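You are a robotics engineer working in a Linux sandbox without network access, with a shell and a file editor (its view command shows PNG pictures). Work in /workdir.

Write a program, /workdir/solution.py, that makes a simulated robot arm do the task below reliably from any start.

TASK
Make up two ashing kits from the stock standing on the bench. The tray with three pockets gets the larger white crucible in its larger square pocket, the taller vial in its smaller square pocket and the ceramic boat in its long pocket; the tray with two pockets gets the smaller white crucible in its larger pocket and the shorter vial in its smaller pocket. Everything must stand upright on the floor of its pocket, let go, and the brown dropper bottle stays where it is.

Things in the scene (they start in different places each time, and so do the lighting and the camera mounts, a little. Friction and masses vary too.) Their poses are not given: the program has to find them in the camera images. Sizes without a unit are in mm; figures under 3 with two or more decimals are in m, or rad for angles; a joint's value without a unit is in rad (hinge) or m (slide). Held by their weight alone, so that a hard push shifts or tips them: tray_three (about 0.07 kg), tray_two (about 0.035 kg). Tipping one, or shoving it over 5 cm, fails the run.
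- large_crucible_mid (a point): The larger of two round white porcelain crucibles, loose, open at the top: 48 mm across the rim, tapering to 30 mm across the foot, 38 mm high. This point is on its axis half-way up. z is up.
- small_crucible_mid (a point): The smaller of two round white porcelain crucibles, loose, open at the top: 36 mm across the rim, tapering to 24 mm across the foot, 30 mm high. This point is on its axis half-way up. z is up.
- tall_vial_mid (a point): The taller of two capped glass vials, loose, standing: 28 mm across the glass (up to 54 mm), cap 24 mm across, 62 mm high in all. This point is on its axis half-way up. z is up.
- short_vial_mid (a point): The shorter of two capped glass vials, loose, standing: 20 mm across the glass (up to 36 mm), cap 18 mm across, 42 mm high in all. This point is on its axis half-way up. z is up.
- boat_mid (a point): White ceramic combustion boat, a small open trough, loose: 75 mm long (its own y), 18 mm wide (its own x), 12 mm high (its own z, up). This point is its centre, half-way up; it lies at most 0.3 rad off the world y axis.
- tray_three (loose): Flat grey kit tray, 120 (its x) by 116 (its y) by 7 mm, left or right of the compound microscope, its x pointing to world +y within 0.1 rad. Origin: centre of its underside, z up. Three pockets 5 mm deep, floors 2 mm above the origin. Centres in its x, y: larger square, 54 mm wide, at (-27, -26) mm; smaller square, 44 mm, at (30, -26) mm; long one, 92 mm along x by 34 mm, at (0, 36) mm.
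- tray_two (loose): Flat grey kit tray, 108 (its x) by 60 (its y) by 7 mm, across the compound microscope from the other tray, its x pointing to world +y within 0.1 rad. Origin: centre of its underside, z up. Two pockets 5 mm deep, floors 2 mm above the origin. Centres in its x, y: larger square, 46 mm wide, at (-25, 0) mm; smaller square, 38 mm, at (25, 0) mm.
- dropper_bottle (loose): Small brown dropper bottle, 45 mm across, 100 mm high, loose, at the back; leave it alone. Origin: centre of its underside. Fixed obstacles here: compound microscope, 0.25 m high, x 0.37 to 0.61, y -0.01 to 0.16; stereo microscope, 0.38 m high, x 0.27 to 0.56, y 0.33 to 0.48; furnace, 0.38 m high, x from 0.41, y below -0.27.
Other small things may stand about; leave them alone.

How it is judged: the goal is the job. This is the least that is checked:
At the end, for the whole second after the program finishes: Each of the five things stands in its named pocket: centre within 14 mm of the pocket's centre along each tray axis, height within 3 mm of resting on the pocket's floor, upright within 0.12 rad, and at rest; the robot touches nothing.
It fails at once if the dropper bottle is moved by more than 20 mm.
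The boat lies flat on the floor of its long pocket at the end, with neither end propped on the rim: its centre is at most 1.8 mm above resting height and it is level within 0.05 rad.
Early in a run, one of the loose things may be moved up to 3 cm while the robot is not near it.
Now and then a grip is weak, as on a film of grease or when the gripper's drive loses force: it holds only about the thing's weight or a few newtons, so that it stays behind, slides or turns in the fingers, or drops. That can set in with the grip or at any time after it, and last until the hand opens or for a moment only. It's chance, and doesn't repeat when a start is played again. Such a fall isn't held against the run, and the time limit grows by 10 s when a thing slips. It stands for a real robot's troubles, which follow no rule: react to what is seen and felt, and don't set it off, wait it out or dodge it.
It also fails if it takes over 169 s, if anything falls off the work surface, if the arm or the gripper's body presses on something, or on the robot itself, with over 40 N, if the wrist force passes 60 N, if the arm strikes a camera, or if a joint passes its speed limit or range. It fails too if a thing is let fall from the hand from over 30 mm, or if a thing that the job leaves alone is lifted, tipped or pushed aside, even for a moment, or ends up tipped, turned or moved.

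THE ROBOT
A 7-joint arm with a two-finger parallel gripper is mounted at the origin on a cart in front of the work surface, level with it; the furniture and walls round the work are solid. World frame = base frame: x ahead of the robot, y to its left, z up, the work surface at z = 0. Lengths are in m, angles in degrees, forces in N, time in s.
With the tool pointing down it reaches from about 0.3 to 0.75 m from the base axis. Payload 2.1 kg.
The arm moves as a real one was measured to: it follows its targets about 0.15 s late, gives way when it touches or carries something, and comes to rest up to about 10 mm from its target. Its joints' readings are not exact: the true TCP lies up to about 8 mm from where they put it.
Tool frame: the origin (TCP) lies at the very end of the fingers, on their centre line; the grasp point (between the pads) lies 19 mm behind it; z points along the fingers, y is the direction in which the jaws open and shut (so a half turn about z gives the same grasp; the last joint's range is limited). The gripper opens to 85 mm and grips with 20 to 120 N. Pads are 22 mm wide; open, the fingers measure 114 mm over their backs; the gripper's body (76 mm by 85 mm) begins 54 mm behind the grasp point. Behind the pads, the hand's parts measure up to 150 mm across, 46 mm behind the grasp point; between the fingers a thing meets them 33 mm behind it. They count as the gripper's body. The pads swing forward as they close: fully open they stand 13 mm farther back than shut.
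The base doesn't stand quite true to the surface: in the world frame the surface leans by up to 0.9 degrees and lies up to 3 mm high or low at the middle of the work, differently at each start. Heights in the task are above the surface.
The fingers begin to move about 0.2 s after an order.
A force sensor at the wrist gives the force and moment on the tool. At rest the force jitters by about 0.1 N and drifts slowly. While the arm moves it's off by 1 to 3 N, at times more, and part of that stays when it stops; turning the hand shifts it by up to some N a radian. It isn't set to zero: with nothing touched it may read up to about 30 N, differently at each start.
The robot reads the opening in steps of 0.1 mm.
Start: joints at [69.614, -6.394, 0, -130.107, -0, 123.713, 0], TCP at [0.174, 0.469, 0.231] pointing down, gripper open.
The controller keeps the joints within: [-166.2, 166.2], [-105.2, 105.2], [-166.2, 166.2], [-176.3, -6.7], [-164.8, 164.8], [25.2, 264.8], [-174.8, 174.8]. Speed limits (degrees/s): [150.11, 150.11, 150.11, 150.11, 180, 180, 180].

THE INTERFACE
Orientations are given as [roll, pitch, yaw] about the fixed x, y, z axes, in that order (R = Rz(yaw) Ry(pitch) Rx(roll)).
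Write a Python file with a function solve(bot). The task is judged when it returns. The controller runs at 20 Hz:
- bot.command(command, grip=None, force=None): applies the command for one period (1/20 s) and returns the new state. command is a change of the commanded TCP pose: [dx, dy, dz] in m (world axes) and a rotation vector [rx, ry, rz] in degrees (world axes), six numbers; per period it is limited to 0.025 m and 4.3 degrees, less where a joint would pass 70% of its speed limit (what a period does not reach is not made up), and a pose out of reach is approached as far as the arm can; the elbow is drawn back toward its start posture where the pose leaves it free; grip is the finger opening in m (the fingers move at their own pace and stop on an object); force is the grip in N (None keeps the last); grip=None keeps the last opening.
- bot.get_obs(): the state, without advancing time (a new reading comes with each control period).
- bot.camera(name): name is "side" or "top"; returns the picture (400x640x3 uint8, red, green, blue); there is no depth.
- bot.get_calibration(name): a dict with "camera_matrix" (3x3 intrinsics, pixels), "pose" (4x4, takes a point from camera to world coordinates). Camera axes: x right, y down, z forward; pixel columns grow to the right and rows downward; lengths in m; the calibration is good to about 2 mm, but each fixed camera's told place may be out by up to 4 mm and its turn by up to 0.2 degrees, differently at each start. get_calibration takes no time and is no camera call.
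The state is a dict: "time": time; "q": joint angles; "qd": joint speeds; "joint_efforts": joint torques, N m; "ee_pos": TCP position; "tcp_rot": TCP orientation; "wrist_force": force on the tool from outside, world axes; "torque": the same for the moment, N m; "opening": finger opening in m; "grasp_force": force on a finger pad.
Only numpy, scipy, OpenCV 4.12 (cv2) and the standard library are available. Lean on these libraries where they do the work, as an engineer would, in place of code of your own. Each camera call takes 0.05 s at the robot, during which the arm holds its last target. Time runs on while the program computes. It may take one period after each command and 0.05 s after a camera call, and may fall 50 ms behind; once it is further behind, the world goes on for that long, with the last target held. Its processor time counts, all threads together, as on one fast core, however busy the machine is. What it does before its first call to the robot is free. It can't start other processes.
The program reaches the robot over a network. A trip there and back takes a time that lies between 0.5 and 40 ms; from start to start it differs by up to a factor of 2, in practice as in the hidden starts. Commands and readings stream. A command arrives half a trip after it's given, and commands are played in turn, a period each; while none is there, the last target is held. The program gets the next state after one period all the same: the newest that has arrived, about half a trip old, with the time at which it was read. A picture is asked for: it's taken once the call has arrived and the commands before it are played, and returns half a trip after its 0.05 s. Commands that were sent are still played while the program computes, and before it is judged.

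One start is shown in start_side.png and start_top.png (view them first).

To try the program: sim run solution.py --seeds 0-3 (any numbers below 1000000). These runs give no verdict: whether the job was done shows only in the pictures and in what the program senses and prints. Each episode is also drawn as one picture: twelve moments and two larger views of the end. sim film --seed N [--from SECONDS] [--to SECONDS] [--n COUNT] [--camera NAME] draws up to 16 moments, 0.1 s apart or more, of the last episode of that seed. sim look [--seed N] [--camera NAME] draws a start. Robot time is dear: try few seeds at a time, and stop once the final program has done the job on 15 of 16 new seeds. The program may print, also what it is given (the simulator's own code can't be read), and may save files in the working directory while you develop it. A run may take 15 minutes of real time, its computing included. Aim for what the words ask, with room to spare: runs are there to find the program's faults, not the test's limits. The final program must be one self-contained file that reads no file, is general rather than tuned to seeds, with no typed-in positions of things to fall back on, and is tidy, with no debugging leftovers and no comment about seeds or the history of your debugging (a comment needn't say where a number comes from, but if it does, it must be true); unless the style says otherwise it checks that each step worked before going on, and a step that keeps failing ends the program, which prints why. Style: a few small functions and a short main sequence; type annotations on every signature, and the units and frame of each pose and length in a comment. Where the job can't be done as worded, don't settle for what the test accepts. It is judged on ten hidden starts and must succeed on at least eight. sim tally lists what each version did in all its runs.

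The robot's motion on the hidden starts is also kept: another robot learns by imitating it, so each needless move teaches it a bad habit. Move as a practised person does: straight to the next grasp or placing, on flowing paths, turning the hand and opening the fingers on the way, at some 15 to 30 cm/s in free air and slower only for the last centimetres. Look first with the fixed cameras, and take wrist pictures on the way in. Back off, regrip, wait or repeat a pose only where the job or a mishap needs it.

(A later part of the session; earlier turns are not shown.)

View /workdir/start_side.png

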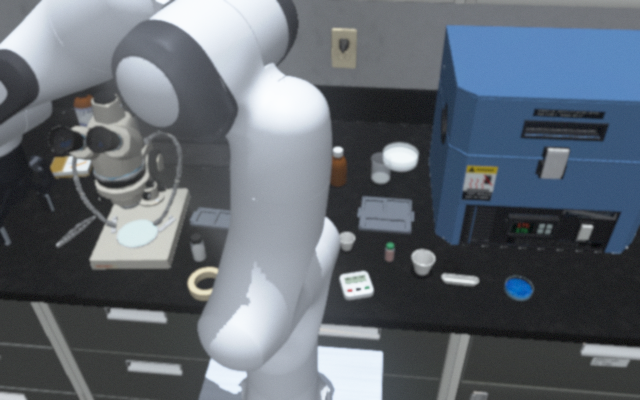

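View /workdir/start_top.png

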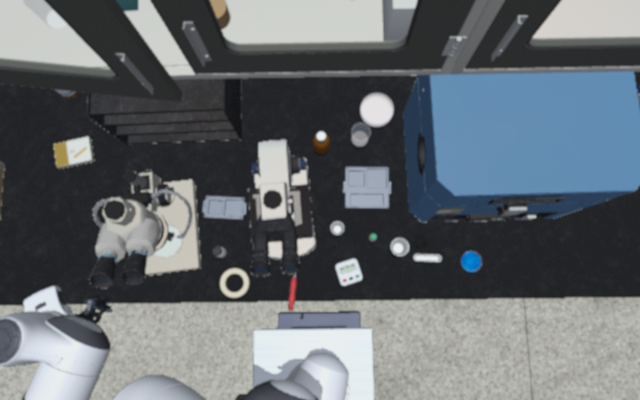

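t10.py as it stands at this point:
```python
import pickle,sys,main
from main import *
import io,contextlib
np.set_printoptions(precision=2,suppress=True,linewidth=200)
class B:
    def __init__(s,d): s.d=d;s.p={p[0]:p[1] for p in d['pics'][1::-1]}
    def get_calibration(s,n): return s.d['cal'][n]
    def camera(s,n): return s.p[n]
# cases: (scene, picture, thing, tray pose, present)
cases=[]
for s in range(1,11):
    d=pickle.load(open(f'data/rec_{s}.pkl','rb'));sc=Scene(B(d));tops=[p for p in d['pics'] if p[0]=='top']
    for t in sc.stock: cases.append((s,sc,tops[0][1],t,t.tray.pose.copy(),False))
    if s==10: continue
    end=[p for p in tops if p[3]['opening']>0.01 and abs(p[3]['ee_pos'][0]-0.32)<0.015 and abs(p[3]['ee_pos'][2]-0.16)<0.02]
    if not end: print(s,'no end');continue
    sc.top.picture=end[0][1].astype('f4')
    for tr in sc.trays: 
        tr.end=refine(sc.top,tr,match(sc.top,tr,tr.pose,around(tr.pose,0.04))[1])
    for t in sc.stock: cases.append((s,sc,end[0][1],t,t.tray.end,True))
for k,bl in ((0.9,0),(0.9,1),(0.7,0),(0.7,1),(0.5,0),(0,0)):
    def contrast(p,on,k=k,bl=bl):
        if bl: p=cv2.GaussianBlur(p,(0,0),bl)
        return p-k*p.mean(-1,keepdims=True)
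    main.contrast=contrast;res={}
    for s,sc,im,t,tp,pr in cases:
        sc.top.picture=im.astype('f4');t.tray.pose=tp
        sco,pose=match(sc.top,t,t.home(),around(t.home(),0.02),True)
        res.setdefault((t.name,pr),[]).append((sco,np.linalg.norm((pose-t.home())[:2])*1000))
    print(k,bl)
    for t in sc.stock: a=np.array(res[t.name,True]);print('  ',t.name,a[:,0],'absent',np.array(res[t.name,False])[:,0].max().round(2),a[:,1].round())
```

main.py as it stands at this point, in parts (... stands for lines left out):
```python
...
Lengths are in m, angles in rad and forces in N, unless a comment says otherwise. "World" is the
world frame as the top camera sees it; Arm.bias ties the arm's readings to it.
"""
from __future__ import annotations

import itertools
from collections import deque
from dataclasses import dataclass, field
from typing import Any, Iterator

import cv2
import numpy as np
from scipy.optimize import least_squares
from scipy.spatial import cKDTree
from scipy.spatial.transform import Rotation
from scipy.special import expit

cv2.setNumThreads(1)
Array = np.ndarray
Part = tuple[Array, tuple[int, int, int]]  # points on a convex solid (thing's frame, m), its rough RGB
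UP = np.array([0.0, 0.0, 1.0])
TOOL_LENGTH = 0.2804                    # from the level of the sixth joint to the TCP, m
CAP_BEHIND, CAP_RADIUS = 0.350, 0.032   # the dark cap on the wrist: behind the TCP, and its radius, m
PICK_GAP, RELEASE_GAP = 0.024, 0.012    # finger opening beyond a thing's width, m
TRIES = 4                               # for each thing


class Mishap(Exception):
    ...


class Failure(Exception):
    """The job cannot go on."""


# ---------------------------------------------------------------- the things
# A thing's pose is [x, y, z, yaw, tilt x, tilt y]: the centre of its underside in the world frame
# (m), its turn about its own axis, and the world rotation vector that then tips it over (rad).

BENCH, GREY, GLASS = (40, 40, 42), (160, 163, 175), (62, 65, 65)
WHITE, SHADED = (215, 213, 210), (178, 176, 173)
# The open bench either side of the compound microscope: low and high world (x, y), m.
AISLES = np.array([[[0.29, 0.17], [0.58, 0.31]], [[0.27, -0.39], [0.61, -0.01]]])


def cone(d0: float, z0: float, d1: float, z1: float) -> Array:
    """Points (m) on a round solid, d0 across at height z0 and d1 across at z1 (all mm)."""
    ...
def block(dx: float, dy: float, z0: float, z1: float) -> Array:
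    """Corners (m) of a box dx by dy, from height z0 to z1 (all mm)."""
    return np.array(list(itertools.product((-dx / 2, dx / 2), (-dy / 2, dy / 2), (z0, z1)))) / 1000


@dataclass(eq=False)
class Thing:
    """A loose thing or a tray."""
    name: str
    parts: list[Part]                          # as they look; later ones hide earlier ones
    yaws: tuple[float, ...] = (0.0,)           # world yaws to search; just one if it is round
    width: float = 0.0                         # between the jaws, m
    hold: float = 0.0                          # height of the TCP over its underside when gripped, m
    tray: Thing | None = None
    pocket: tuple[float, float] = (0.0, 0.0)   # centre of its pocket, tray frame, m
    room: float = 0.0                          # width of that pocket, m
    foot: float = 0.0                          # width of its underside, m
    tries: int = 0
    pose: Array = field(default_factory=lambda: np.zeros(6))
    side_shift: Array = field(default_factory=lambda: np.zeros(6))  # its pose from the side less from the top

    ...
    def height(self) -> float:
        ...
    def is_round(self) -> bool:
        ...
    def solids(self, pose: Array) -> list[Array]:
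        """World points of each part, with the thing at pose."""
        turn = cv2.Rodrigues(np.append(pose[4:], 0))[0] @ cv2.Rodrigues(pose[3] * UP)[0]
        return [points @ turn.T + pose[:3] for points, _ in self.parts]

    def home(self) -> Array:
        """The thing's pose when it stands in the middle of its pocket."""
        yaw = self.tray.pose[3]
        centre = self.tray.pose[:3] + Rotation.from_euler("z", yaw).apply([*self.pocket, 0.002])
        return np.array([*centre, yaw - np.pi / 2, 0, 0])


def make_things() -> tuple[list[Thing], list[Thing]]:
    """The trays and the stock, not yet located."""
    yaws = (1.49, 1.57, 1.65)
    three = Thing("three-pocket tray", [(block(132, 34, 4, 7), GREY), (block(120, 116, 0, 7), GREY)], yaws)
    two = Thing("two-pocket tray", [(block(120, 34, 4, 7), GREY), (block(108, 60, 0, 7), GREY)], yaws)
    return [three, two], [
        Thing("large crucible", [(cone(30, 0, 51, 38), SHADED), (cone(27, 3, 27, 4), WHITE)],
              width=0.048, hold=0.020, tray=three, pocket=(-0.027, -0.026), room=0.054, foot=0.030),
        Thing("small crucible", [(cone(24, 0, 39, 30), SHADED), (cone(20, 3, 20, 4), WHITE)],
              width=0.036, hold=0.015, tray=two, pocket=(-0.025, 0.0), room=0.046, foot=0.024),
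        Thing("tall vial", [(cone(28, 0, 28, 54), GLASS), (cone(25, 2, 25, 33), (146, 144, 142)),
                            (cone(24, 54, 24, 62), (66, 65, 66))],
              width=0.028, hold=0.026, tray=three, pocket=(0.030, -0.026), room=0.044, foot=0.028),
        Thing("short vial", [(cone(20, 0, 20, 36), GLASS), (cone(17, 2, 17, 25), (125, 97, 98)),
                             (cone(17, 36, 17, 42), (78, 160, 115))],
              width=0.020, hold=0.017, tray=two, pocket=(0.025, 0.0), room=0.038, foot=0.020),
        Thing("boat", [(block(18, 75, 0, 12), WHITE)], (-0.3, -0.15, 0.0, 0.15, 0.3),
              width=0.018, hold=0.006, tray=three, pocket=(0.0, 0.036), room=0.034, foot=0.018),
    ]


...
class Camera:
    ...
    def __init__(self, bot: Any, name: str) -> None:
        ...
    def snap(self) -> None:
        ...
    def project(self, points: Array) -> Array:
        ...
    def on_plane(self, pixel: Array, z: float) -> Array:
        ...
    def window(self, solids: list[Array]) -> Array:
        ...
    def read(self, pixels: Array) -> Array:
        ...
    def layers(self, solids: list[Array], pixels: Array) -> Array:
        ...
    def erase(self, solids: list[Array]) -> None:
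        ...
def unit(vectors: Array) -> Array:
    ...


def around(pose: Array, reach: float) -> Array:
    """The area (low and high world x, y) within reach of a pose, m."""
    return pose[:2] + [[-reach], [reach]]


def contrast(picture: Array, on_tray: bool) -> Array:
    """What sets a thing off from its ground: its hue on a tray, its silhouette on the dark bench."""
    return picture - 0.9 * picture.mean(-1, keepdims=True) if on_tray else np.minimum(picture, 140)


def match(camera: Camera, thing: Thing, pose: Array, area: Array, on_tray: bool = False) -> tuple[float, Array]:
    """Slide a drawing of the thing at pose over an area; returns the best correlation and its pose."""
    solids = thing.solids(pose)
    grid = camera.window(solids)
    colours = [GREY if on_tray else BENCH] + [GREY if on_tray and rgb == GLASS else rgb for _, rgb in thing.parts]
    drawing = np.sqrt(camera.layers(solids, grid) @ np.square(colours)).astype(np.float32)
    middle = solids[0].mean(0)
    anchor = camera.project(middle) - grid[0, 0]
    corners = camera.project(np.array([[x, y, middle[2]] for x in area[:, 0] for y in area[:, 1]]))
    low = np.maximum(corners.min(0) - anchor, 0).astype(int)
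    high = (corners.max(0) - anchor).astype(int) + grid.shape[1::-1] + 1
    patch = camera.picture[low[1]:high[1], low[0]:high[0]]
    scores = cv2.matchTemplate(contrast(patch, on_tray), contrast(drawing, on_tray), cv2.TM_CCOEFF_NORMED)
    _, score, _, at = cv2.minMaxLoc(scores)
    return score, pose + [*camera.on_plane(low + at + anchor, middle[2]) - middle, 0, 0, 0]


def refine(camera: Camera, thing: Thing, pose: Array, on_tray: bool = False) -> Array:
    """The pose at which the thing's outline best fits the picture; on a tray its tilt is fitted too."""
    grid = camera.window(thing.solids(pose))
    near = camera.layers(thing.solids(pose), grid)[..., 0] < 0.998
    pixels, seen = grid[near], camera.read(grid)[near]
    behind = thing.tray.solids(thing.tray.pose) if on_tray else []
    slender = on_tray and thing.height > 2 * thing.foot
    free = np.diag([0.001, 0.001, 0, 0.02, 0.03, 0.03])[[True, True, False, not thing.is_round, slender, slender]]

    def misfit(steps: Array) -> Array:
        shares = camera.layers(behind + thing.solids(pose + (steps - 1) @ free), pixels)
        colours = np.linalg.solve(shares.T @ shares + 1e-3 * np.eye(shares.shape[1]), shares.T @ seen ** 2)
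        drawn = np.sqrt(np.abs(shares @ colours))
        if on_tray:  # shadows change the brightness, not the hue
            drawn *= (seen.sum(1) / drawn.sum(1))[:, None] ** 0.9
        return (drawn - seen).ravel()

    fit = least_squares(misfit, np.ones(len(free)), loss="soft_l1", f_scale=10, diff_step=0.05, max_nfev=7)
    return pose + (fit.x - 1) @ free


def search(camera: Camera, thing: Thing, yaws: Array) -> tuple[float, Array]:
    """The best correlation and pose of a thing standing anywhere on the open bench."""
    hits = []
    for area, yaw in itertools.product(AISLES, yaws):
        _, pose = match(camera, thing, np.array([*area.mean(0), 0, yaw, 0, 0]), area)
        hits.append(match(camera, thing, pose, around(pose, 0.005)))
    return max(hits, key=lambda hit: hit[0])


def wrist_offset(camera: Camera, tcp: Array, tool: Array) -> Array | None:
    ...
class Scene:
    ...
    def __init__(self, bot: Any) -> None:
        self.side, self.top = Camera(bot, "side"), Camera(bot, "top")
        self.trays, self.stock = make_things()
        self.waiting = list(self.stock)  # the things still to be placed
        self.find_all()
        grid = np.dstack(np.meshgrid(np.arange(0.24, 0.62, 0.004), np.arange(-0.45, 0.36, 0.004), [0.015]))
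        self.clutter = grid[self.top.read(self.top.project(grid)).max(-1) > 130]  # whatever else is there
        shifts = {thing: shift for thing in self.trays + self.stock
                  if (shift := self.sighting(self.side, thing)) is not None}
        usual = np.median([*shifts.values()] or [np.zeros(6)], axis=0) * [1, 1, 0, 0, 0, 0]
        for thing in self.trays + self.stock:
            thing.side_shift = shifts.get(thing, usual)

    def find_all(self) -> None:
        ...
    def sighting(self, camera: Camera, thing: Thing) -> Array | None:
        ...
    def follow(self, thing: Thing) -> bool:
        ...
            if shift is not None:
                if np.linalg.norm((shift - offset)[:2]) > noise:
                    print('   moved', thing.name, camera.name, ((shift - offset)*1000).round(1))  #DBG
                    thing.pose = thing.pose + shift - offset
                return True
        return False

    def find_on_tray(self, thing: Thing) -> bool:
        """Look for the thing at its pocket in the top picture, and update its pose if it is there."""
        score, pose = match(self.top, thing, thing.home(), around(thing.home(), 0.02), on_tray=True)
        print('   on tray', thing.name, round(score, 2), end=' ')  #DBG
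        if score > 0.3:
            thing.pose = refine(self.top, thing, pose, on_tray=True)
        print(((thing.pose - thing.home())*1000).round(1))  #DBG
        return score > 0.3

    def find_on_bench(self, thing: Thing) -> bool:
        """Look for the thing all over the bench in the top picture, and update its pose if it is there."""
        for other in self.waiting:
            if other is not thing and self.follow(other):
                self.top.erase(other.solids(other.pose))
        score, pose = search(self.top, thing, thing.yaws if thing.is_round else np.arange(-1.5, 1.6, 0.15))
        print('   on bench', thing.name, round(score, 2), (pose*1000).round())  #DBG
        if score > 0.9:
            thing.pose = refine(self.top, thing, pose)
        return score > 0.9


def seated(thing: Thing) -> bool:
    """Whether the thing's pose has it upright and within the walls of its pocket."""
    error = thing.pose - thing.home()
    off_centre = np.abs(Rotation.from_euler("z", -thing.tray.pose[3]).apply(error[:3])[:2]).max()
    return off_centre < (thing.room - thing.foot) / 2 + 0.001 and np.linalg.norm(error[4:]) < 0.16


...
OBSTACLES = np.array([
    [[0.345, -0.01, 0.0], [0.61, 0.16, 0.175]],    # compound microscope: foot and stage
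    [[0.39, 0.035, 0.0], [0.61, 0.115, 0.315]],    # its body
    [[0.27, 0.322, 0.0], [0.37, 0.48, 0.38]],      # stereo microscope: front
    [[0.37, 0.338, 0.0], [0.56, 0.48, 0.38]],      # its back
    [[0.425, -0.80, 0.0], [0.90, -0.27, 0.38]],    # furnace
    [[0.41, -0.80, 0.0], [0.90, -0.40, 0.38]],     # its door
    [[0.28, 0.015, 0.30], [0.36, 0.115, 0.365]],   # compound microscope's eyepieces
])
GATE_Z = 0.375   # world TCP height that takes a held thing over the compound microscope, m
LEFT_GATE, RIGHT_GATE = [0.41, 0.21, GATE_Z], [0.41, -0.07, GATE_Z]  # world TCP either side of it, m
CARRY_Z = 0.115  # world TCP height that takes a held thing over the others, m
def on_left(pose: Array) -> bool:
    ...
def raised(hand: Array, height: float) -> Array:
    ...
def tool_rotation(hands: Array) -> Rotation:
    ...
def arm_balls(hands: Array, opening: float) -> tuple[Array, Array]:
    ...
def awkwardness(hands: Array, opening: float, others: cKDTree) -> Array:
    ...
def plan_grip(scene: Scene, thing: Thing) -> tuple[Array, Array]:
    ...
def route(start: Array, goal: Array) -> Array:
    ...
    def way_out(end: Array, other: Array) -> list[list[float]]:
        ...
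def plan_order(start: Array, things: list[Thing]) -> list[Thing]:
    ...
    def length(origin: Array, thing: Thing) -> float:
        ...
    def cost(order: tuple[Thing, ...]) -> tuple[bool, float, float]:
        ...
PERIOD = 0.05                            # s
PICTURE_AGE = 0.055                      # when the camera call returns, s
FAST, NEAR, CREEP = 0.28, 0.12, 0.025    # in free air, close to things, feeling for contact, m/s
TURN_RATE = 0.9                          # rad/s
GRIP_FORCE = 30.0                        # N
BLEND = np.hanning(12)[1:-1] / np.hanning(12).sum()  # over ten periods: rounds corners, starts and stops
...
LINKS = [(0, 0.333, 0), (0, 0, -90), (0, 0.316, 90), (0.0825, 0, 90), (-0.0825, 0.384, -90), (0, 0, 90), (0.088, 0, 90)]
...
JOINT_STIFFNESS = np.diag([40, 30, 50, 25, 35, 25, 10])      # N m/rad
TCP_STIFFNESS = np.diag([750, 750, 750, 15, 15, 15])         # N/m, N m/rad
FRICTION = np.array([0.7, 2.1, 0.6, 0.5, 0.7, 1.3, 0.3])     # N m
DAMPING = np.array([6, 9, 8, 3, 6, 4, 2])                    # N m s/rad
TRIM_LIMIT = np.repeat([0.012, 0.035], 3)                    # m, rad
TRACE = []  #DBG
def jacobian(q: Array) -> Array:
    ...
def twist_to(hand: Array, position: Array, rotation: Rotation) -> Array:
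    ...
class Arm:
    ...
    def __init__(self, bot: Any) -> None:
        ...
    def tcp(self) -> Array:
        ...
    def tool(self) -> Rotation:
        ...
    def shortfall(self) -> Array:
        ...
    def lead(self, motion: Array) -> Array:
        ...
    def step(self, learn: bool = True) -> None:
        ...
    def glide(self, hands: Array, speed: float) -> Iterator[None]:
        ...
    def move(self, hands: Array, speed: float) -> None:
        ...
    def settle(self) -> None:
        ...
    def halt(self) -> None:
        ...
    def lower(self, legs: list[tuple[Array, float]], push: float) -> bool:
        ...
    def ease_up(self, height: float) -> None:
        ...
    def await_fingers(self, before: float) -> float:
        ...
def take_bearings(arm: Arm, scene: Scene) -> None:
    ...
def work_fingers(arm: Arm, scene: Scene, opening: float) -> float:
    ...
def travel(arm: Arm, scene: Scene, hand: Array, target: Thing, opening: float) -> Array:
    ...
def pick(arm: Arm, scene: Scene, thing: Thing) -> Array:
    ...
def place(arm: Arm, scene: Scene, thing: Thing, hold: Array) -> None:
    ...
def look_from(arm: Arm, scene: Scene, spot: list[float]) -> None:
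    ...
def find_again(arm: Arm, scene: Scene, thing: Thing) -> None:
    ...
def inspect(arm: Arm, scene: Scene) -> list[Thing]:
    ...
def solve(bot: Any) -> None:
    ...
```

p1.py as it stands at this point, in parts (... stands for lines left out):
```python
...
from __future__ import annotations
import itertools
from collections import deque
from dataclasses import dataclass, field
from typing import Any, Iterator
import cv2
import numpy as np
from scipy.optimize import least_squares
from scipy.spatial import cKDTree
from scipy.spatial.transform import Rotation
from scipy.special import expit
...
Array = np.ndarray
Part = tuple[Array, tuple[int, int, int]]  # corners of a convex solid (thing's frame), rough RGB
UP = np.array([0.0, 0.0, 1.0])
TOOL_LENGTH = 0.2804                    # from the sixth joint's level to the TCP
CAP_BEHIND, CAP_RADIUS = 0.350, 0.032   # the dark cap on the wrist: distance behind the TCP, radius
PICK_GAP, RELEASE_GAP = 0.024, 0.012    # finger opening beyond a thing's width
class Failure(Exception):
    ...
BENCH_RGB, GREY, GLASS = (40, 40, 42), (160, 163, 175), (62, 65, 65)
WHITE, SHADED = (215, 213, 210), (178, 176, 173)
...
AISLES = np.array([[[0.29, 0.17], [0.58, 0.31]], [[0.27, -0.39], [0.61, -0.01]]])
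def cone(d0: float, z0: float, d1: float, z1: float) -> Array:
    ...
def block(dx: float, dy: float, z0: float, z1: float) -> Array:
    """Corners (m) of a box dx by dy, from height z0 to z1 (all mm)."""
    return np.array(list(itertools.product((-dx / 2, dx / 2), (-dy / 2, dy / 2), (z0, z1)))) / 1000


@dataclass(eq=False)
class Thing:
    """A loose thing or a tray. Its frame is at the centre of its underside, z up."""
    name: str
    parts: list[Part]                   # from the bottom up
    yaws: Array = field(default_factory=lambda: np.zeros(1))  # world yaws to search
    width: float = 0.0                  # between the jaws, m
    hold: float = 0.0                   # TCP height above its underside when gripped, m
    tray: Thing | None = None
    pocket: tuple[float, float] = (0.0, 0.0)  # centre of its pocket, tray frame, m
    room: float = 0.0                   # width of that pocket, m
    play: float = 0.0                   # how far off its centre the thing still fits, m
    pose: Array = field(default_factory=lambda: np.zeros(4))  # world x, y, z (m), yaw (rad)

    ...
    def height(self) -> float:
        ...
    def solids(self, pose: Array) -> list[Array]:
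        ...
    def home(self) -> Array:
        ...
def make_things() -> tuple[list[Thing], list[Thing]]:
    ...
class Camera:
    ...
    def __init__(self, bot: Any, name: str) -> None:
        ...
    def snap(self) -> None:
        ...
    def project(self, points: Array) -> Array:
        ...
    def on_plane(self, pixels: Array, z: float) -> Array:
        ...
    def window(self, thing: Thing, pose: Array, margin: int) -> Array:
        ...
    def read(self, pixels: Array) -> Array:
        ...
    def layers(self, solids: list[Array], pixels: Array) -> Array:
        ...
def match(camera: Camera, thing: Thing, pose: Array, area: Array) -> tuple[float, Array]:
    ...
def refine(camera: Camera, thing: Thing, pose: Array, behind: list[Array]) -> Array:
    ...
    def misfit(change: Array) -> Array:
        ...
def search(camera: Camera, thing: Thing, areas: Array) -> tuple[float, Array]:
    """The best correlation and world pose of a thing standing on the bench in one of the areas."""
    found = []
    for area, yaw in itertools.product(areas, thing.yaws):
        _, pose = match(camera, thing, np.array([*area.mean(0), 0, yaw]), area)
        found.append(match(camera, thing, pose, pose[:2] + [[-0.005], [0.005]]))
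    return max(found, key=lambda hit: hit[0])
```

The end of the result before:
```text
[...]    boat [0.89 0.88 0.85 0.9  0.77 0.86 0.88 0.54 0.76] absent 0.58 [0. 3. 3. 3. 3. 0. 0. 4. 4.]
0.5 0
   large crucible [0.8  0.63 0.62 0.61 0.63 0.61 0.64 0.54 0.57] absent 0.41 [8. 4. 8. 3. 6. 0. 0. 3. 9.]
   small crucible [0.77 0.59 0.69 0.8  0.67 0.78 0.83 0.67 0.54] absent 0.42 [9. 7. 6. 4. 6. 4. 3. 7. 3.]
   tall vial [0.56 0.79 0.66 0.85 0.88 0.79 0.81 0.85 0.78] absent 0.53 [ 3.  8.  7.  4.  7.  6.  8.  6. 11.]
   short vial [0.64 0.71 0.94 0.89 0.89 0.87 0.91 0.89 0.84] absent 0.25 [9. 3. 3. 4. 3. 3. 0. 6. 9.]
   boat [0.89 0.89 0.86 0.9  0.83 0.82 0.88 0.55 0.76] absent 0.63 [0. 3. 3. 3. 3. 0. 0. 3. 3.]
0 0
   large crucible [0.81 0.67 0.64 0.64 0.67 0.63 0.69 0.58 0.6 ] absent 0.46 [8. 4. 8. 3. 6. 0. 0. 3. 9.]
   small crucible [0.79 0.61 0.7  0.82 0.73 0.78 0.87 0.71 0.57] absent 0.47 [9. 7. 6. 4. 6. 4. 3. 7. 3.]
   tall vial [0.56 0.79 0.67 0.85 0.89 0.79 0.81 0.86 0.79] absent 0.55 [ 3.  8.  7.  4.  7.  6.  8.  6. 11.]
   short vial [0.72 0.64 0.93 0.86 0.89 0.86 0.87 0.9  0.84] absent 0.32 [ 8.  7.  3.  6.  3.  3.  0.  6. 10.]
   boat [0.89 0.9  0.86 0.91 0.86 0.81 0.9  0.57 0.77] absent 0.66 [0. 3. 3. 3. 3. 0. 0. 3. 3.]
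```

```bash
cd /workdir && python - <<'E'
s=open('main.py').read()
def rep(a,b):
    global s
    assert s.count(a)==1,a
    s=s.replace(a,b)
a=s.index('def contrast(');b=s.index('def search(')
s=s[:a]+'''def match(camera: Camera, thing: Thing, pose: Array, area: Array, ground: RGB = BENCH) -> tuple[float, Array]:
    """Slide a drawing of the thing at pose over an area; returns the best correlation and its pose."""
    solids = thing.solids(pose)
    grid = camera.window(solids)
    colours = [ground] + [rgb for _, rgb in thing.parts]
    drawing = np.sqrt(camera.layers(solids, grid) @ np.square(colours)).astype(np.float32)
    middle = solids[0].mean(0)
    anchor = camera.project(middle) - grid[0, 0]
    corners = camera.project(np.array([[x, y, middle[2]] for x in area[:, 0] for y in area[:, 1]]))
    low = np.maximum(corners.min(0) - anchor, 0).astype(int)
    high = (corners.max(0) - anchor).astype(int) + grid.shape[1::-1] + 1
    patch = camera.picture[low[1]:high[1], low[0]:high[0]]
    ceiling = ground[0] + 100  # on the dark bench this leaves a silhouette, whatever the shading
    scores = cv2.matchTemplate(np.minimum(patch, ceiling), np.minimum(drawing, ceiling), cv2.TM_CCOEFF_NORMED)
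    _, score, _, at = cv2.minMaxLoc(scores)
    return score, pose + [*camera.on_plane(low + at + anchor, middle[2]) - middle, 0]


def refine(camera: Camera, thing: Thing, pose: Array) -> Array:
    """The pose at which the thing's outlines best fit the picture, whatever its colours."""
    grid = camera.window(thing.solids(pose))
    near = camera.layers(thing.solids(pose), grid)[..., 0] < 0.998
    pixels, seen = grid[near], camera.read(grid)[near]
    free = np.diag([0.001, 0.001, 0, 0.02])[[True, True, False, not thing.is_round]]

    def misfit(steps: Array) -> Array:
        shares = camera.layers(thing.solids(pose + (steps - 1) @ free), pixels)
        colours = np.linalg.solve(shares.T @ shares + 1e-3 * np.eye(shares.shape[1]), shares.T @ seen ** 2)
        return (np.sqrt(np.abs(shares @ colours)) - seen).ravel()

    fit = least_squares(misfit, np.ones(len(free)), loss="soft_l1", f_scale=10, diff_step=0.05, max_nfev=7)
    return pose + (fit.x - 1) @ free


'''+s[b:]
rep('''Part = tuple[Array, tuple[int, int, int]]  # points on a convex solid (thing's frame, m), its rough RGB
''','''RGB = tuple[int, int, int]
Part = tuple[Array, RGB]  # points on a convex solid (thing's frame, m), and its rough colour
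''')
rep('''# A thing's pose is [x, y, z, yaw, tilt x, tilt y]: the centre of its underside in the world frame
# (m), its turn about its own axis, and the world rotation vector that then tips it over (rad).
''','''# A thing's pose is [x, y, z, yaw]: the centre of its underside (m) and its turn (rad) in the world frame.
''')
s=s.replace('np.zeros(6))\n    side','np.zeros(4))\n    side').replace('np.zeros(6))  # its pose','np.zeros(4))  # its pose')
rep('''        turn = cv2.Rodrigues(np.append(pose[4:], 0))[0] @ cv2.Rodrigues(pose[3] * UP)[0]
''','''        turn = cv2.Rodrigues(pose[3] * UP)[0]
''')
rep("yaw - np.pi / 2, 0, 0])","yaw - np.pi / 2])")
rep("0, yaw, 0, 0]), area)","0, yaw]), area)")
rep("or [np.zeros(6)], axis=0) * [1, 1, 0, 0, 0, 0]","or [np.zeros(4)], axis=0) * [1, 1, 0, 0]")
rep('''[(block(18, 75, 0, 12), WHITE)], (-0.3, -0.15, 0.0, 0.15, 0.3),''','''[(block(18, 75, 0, 12), SHADED), (block(12, 62, 2, 3), WHITE)], (-0.3, -0.15, 0.0, 0.15, 0.3),''')
rep("import dataclass, field","import dataclass, field, replace")
a=s.index('    def find_on_tray(');b=s.index('    def find_on_bench(')
s=s[:a]+'''    def find_on_tray(self, thing: Thing) -> bool:
        """Look for the thing at its pocket in the top picture, and update its pose if it is there.

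        Against the grey tray only its last part stands out: a white floor or a cap.
        """
        mark, home = replace(thing, parts=thing.parts[-1:]), thing.home()
        score, pose = match(self.top, mark, home, around(home, 0.02), GREY)
        pose = refine(self.top, mark, pose)
        colour = self.top.read(self.top.project(mark.solids(pose)[0].mean(0)[None, None]))[0, 0]
        ground = np.median(self.top.read(self.top.window(thing.tray.solids(thing.tray.pose))), axis=(0, 1))
        expected = np.subtract(mark.parts[0][1], GREY)
        strength = (colour - ground) @ expected / (expected @ expected)
        self.dbg = score, strength, pose  #DBG
        print('   on tray', thing.name, round(score, 2), round(strength, 2), ((pose - home)*1000).round(1))  #DBG
        found = score > 0.5 and strength > 0.4
        if found:
            thing.pose = pose
        return found

'''+s[b:]
rep('''    """Whether the thing's pose has it upright and within the walls of its pocket."""''','''    """Whether the thing's pose has it within the walls of its pocket."""''')
rep("+ 0.001 and np.linalg.norm(error[4:]) < 0.16","+ 0.002")
open('main.py','w').write(s)
t=open('t10.py').read()
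t=t[:t.index('for k,bl')]+'''
res={};rows=[]
for s,sc,im,t,tp,pr in cases:
    sc.top.picture=im.astype('f4');t.tray.pose=tp
    with contextlib.redirect_stdout(io.StringIO()): sc.find_on_tray(t)
    sco,st,pose=sc.dbg;res.setdefault((t.name,pr),[]).append((sco,st,*(pose-t.home())[:2]*1000))
    if pr:
        c=sc.top.project(t.home()[:3]).round().astype(int)-[18,18];v=cv2.resize(im[c[1]:c[1]+36,c[0]:c[0]+36,::-1],None,fx=6,fy=6,interpolation=cv2.INTER_CUBIC)
        for so in t.solids(pose): cv2.polylines(v,[cv2.convexHull(((sc.top.project(so)-c+.5)*6*16-8).astype('i4'))],True,(0,0,255),1,cv2.LINE_AA,4)
        rows.append(v)
cv2.imwrite('m.png',np.hstack([np.vstack(rows[i:i+5]) for i in range(0,len(rows),5)]))
for t in sc.stock: print(t.name);print(np.array(res[t.name,True]).T);print(' absent',np.array(res[t.name,False])[:,:2].T)
'''
open('t10.py','w').write(t)
E
python t10.py
```

View /workdir/m.png

```text
large crucible
[[ 0.84  0.73  0.87  0.89  0.94  0.87  0.87  0.9   0.84]
 [ 1.94  2.01  1.5   1.55  1.45  1.37  1.88  1.6   1.53]
 [-6.5  -1.1  -2.8  -1.07 -2.28 -1.01  0.47 -3.8  -7.42]
 [-1.1   0.96 -7.17 -0.94  3.19  0.17  0.11  1.3  -4.02]]
 absent [[0.49 0.46 0.48 0.46 0.48 0.43 0.46 0.48 0.48 0.48]
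 [0.21 0.16 0.23 0.16 0.22 0.18 0.17 0.31 0.25 0.16]]
small crucible
[[  0.8    0.7    0.9    0.86   0.87   0.85   0.89   0.85   0.78]
 [  2.41   2.45   1.82   1.85   1.92   1.73   2.05   1.82   1.79]
 [-11.25  -1.5   -3.43  -2.96  -3.2   -2.5   -1.12  -4.77  -2.31]
 [  1.33  -6.34  -1.65  -2.15   0.04  -3.64  -0.38  -4.99  -0.44]]
 absent [[0.46 0.44 0.43 0.42 0.42 0.44 0.44 0.46 0.43 0.4 ]
 [0.42 0.61 0.46 0.45 0.52 0.48 0.39 0.53 0.52 0.4 ]]
tall vial
[[ 0.49  0.76  0.72  0.85  0.88  0.79  0.79  0.86  0.8 ]
 [ 0.69  0.69  0.9   0.79  0.83  0.72  0.72  0.82  0.83]
 [ 5.37 -3.   -2.87 -0.46 -2.83 -0.68 -0.95 -2.54 -5.73]
 [ 2.28 -3.81  2.6   1.99 -3.44  5.18  5.45 -3.08 -3.54]]
 absent [[ 0.58  0.33  0.5   0.5   0.4   0.52  0.48  0.59  0.54  0.42]
 [ 1.07  0.09  1.32  0.01  1.29 -0.01 -0.01 -0.03  1.06  0.08]]
short vial
[[  0.62   0.55   0.83   0.68   0.73   0.6    0.64   0.72   0.69]
 [  0.16   0.41   0.66   0.51   0.48   0.34   0.5    0.57   0.63]
 [ -2.85  -9.54  -6.9   -8.81  -8.36 -10.73  -8.58  -8.91 -14.  ]
 [ 11.8  -22.48   1.95 -11.48   2.42  -8.44  -8.9  -12.93  11.41]]
 absent [[ 0.47  0.21  0.35  0.1   0.34  0.12  0.06  0.08  0.54  0.06]
 [ 0.01  0.2  -0.05  0.09 -0.15  1.39  1.47  0.01 -0.13 -0.14]]
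boat
[[ 0.89  0.91  0.89  0.94  0.93  0.92  0.93  0.74  0.8 ]
 [ 1.89  1.96  1.44  1.54  1.39  1.34  1.84  1.51  1.45]
 [-1.87 -2.49 -4.47 -3.29 -3.59 -0.52 -0.41 -4.24 -5.08]
 [-0.03 -0.57 -2.76  1.44 -2.17  2.69  0.94  4.93 -6.65]]
 absent [[0.46 0.46 0.49 0.48 0.47 0.48 0.48 0.45 0.46 0.48]
 [0.2  0.2  0.27 0.24 0.26 0.21 0.24 0.41 0.25 0.22]]
```

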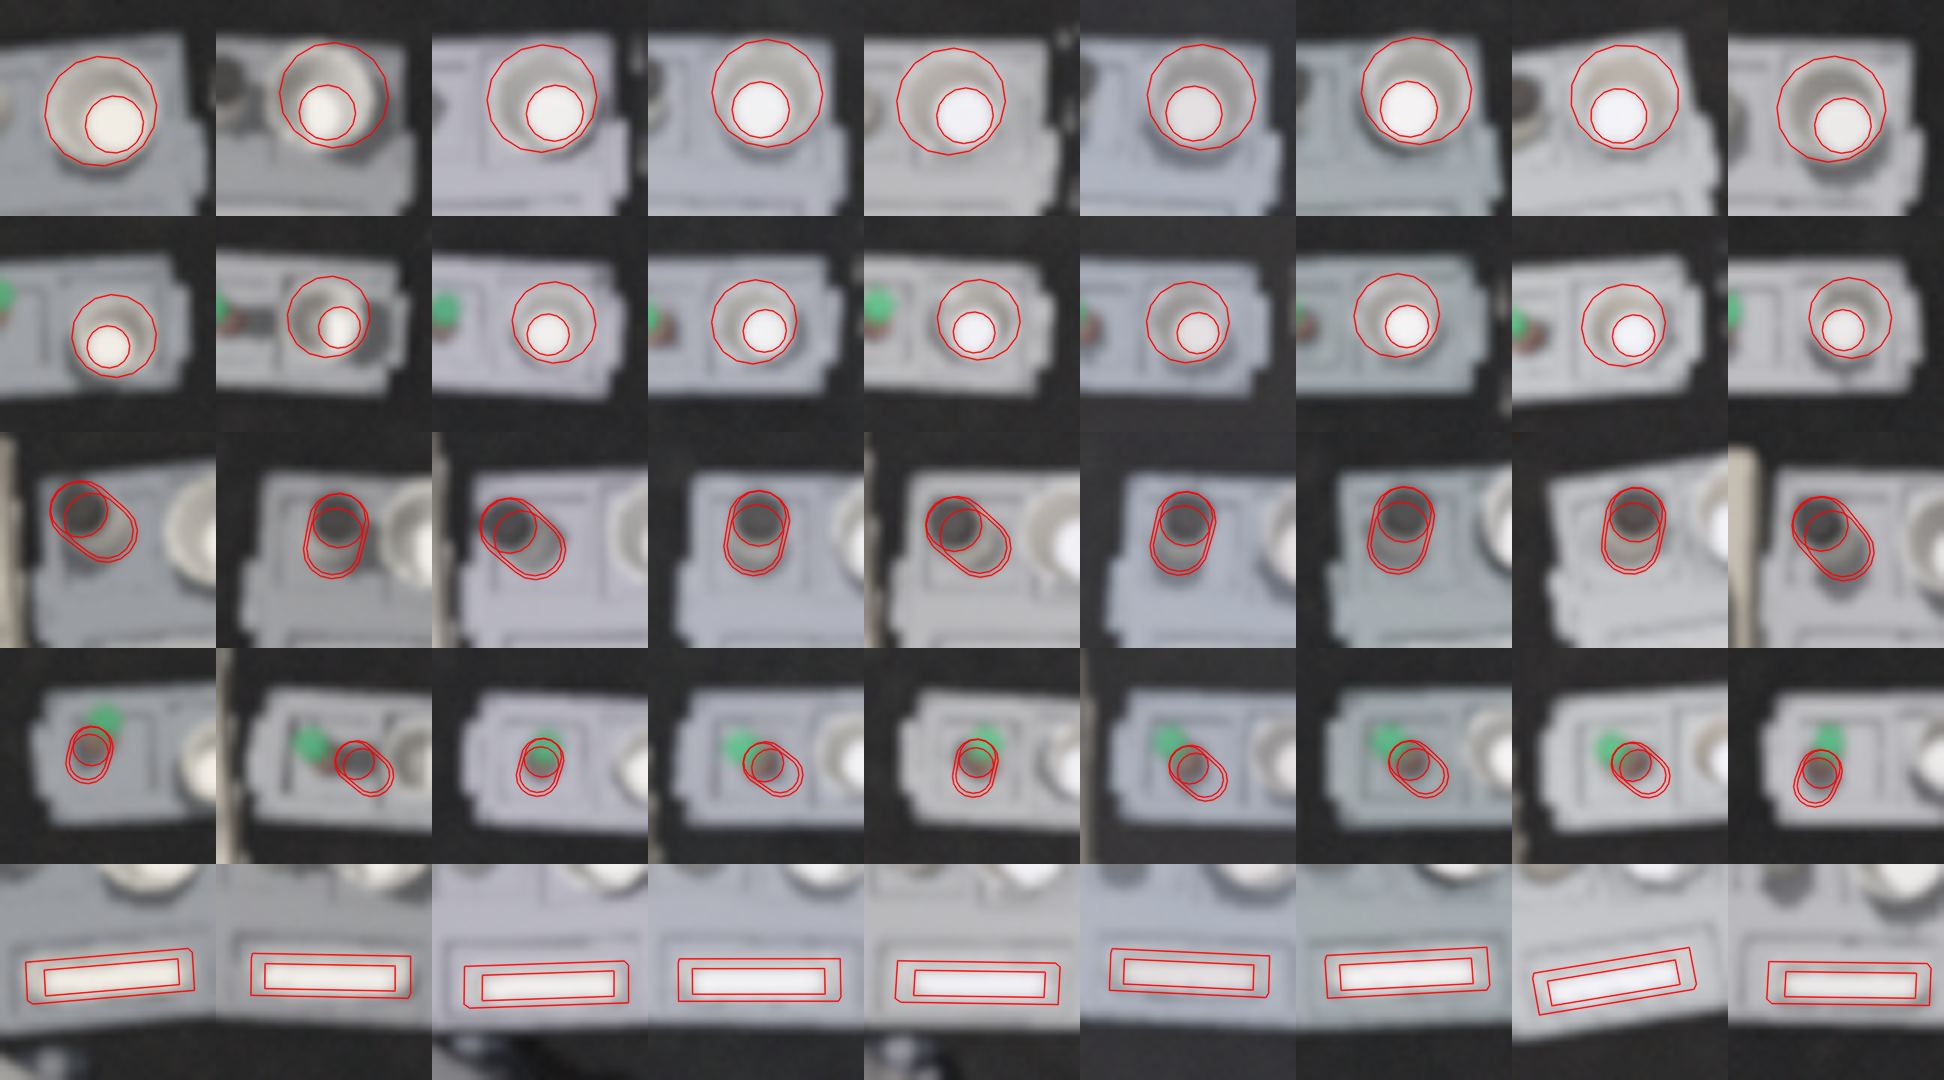

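```bash
cd /workdir && python - <<'E'
s=open('main.py').read()
def rep(a,b):
    global s
    assert s.count(a)==1,a
    s=s.replace(a,b)
rep("import dataclass, field, replace","import dataclass, field")
rep('''def match(camera: Camera, thing: Thing, pose: Array, area: Array, ground: RGB = BENCH) -> tuple[float, Array]:
    """Slide a drawing of the thing at pose over an area; returns the best correlation and its pose."""
''','''def contrast(picture: Array, on_tray: bool) -> Array:
    """What sets a thing off from its ground: mostly its hue on a tray, its silhouette on the dark bench."""
    return picture - K[0] * picture.mean(-1, keepdims=True) if on_tray else np.minimum(picture, 140)
K=[0.8]

def match(camera: Camera, thing: Thing, pose: Array, area: Array, on_tray: bool = False) -> tuple[float, Array]:
    """Slide a drawing of the thing at pose over an area; returns the best correlation and its pose."""
''')
rep('''    colours = [ground] + [rgb for _, rgb in thing.parts]
''','''    colours = [BENCH] + [rgb for _, rgb in thing.parts]
    if on_tray:  # it shows through the glass
        tray = np.median(camera.read(camera.window(thing.tray.solids(thing.tray.pose))), axis=(0, 1))
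        colours = [tray if rgb in (BENCH, GLASS) else np.multiply(rgb, tray.mean() / 175) for rgb in colours]
''')
rep('''    ceiling = ground[0] + 100  # on the dark bench this leaves a silhouette, whatever the shading
    scores = cv2.matchTemplate(np.minimum(patch, ceiling), np.minimum(drawing, ceiling), cv2.TM_CCOEFF_NORMED)
''','''    scores = cv2.matchTemplate(contrast(patch, on_tray), contrast(drawing, on_tray), cv2.TM_CCOEFF_NORMED)
''')
rep('''def refine(camera: Camera, thing: Thing, pose: Array) -> Array:''','''def refine(camera: Camera, thing: Thing, pose: Array, on_tray: bool = False) -> Array:''')
rep('''    free = np.diag([0.001, 0.001, 0, 0.02])''','''    behind = thing.tray.solids(thing.tray.pose) if on_tray else []
    free = np.diag([0.001, 0.001, 0, 0.02])''')
rep('''camera.layers(thing.solids(pose + (steps''','''camera.layers(behind + thing.solids(pose + (steps''')
rep('''        return (np.sqrt(np.abs(shares @ colours)) - seen).ravel()
''','''        drawn = np.sqrt(np.abs(shares @ colours))
        if on_tray:  # shadows change the brightness, not the hue
            drawn *= (seen.sum(1) / drawn.sum(1))[:, None] ** 0.9
        return (drawn - seen).ravel()
''')
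a=s.index('    def find_on_tray(');b=s.index('    def find_on_bench(')
s=s[:a]+'''    def find_on_tray(self, thing: Thing) -> bool:
        """Look for the thing at its pocket in the top picture, and update its pose if it is there."""
        score, pose = match(self.top, thing, thing.home(), around(thing.home(), 0.02), on_tray=True)
        if score > 0.5:
            thing.pose = refine(self.top, thing, pose, on_tray=True)
        self.dbg = score, 0, thing.pose  #DBG
        print('   on tray', thing.name, round(score, 2), ((thing.pose - thing.home())*1000).round(1))  #DBG
        return score > 0.5

'''+s[b:]
rep('''SHADED = (215, 213, 210), (178, 176, 173)''','''SHADED = (235, 233, 230), (178, 176, 173)''')
open('main.py','w').write(s)
t=open('t10.py').read()
t=t.replace("res={};rows=[]","res={};rows=[];K[0]=float(sys.argv[1])").replace("np.array(res[t.name,True]).T)","np.array(res[t.name,True]).T[[0,2,3]])").replace("[:,:2].T","[:,0].max()")
open('t10.py','w').write(t)
E
for k in 0.7 0.9 0.82; do echo $k; python t10.py $k; done
```

View /workdir/m.png

```text
0.7
large crucible
[[ 0.79  0.6   0.62  0.56  0.67  0.58  0.58  0.53  0.63]
 [-6.18 -1.55 -3.5  -1.04 -2.34 -0.33  0.38 -4.34 -7.8 ]
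 [-1.35  6.98 -7.28 -0.87  2.98  0.09 -0.35  1.4  -4.33]]
 absent 0.4735296368598938
small crucible
[[  0.75   0.61   0.7    0.8    0.73   0.8    0.85   0.71   0.58]
 [-11.26  -2.57  -3.75  -2.82  -3.31  -2.58  -1.48  -4.85  -2.25]
 [  1.2   -4.99  -1.62  -2.09   0.09  -3.4   -0.28  -5.27  -0.14]]
 absent 0.40183961391448975
tall vial
[[ 0.54  0.79  0.66  0.85  0.88  0.8   0.81  0.84  0.79]
 [ 4.9  -2.93 -1.75 -0.56 -2.31 -0.79 -0.11 -1.62 -5.71]
 [ 1.95 -4.    3.01  1.68 -2.73  5.17  5.32 -3.24 -2.68]]
 absent 0.4882703721523285
short vial
[[ 0.65  0.8   0.96  0.91  0.9   0.9   0.94  0.91  0.88]
 [ 8.82 -1.13 -2.19 -1.52 -1.35 -0.42 -0.05 -1.82 -0.75]
 [ 5.51 -1.91  0.16 -2.01 -1.82  0.98  0.1  -4.06  8.53]]
 absent 0.220873162150383
boat
[[ 0.87  0.9   0.84  0.91  0.85  0.89  0.92  0.51  0.73]
 [-1.25 -2.05 -4.27 -2.44 -3.3   0.32  0.03 -4.07 -4.77]
 [ 0.84 -0.24 -2.08  1.71 -1.99  2.82  0.82  4.87 -6.57]]
 absent 0.46113431453704834
0.9
large crucible
[[ 0.87  0.63  0.74  0.6   0.64  0.67  0.57  0.53  0.69]
 [-6.18 -1.63 -3.5  -1.04 -2.25 -0.42  0.3  -4.34 -7.8 ]
 [-1.35  6.9  -7.28 -0.88  2.99  0.12 -0.3   1.4  -4.33]]
 absent 0.3187703788280487
small crucible
[[  0.78   0.62   0.77   0.84   0.63   0.88   0.89   0.64   0.58]
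 [-11.26  -2.57  -3.75  -2.82  -3.31  -2.58  -1.48  -4.85  -2.25]
 [  1.2   -4.99  -1.62  -2.09   0.09  -3.4   -0.28  -5.27  -0.14]]
 absent 0.2669786512851715
tall vial
[[ 0.56  0.74  0.66  0.87  0.84  0.83  0.8   0.8   0.78]
 [ 4.96 -2.93 -1.75 -0.56 -2.31 -0.79 -0.1  -1.62 -5.7 ]
 [ 1.94 -4.    3.01  1.68 -2.73  5.17  5.32 -3.23 -2.69]]
 absent 0.36302801966667175
short vial
[[ 0.88  0.93  0.97  0.95  0.95  0.96  0.98  0.92  0.96]
 [ 8.86 -1.13 -2.19 -1.52 -1.35 -0.42 -0.05 -1.81 -0.75]
 [ 5.52 -1.91  0.16 -2.01 -1.82  0.98  0.1  -4.05  8.53]]
 absent 0.13784733414649963
boat
[[   0.91    0.91    0.88    0.91    0.78    0.94    0.9     0.46    0.76]
 [  -1.25   -2.05   -4.27   -2.44   -3.3     0.32    0.03 -164.11   -4.93]
 [   0.84   -0.24   -2.08    1.71   -1.99    2.82    0.82  397.27   -6.74]]
 absent 0.35479214787483215
0.82
large crucible
[[ 0.82  0.6   0.66  0.56  0.66  0.6   0.55  0.53  0.65]
 [-6.18 -1.55 -3.5  -1.02 -2.25 -0.42  0.34 -4.34 -7.8 ]
 [-1.35  6.98 -7.28 -0.87  2.99  0.12 -0.32  1.4  -4.33]]
 absent 0.42378944158554077
small crucible
[[  0.76   0.61   0.73   0.81   0.7    0.83   0.85   0.68   0.58]
 [-11.26  -2.57  -3.75  -2.82  -3.31  -2.58  -1.48  -4.85  -2.25]
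 [  1.2   -4.99  -1.62  -2.09   0.09  -3.4   -0.28  -5.27  -0.14]]
 absent 0.3579445481300354
tall vial
[[ 0.54  0.77  0.66  0.86  0.86  0.81  0.81  0.83  0.79]
 [ 4.96 -2.93 -1.75 -0.56 -2.31 -0.79 -0.11 -1.62 -5.71]
 [ 1.94 -4.    3.01  1.68 -2.73  5.17  5.32 -3.24 -2.68]]
 absent 0.4015866816043854
short vial
[[ 0.75  0.88  0.96  0.94  0.93  0.94  0.96  0.92  0.93]
 [ 8.86 -1.13 -2.19 -1.52 -1.35 -0.42 -0.05 -1.81 -0.75]
 [ 5.52 -1.91  0.16 -2.01 -1.82  0.98  0.1  -4.05  8.53]]
 absent 0.16934874653816223
boat
[[   0.89    0.9     0.85    0.91    0.83    0.91    0.9     0.5     0.74]
 [  -1.25   -2.05   -4.27   -2.44   -3.3     0.32    0.03 -164.11   -4.93]
 [   0.84   -0.24   -2.08    1.71   -1.99    2.82    0.82  397.27   -6.74]]
 absent 0.4315904378890991
```

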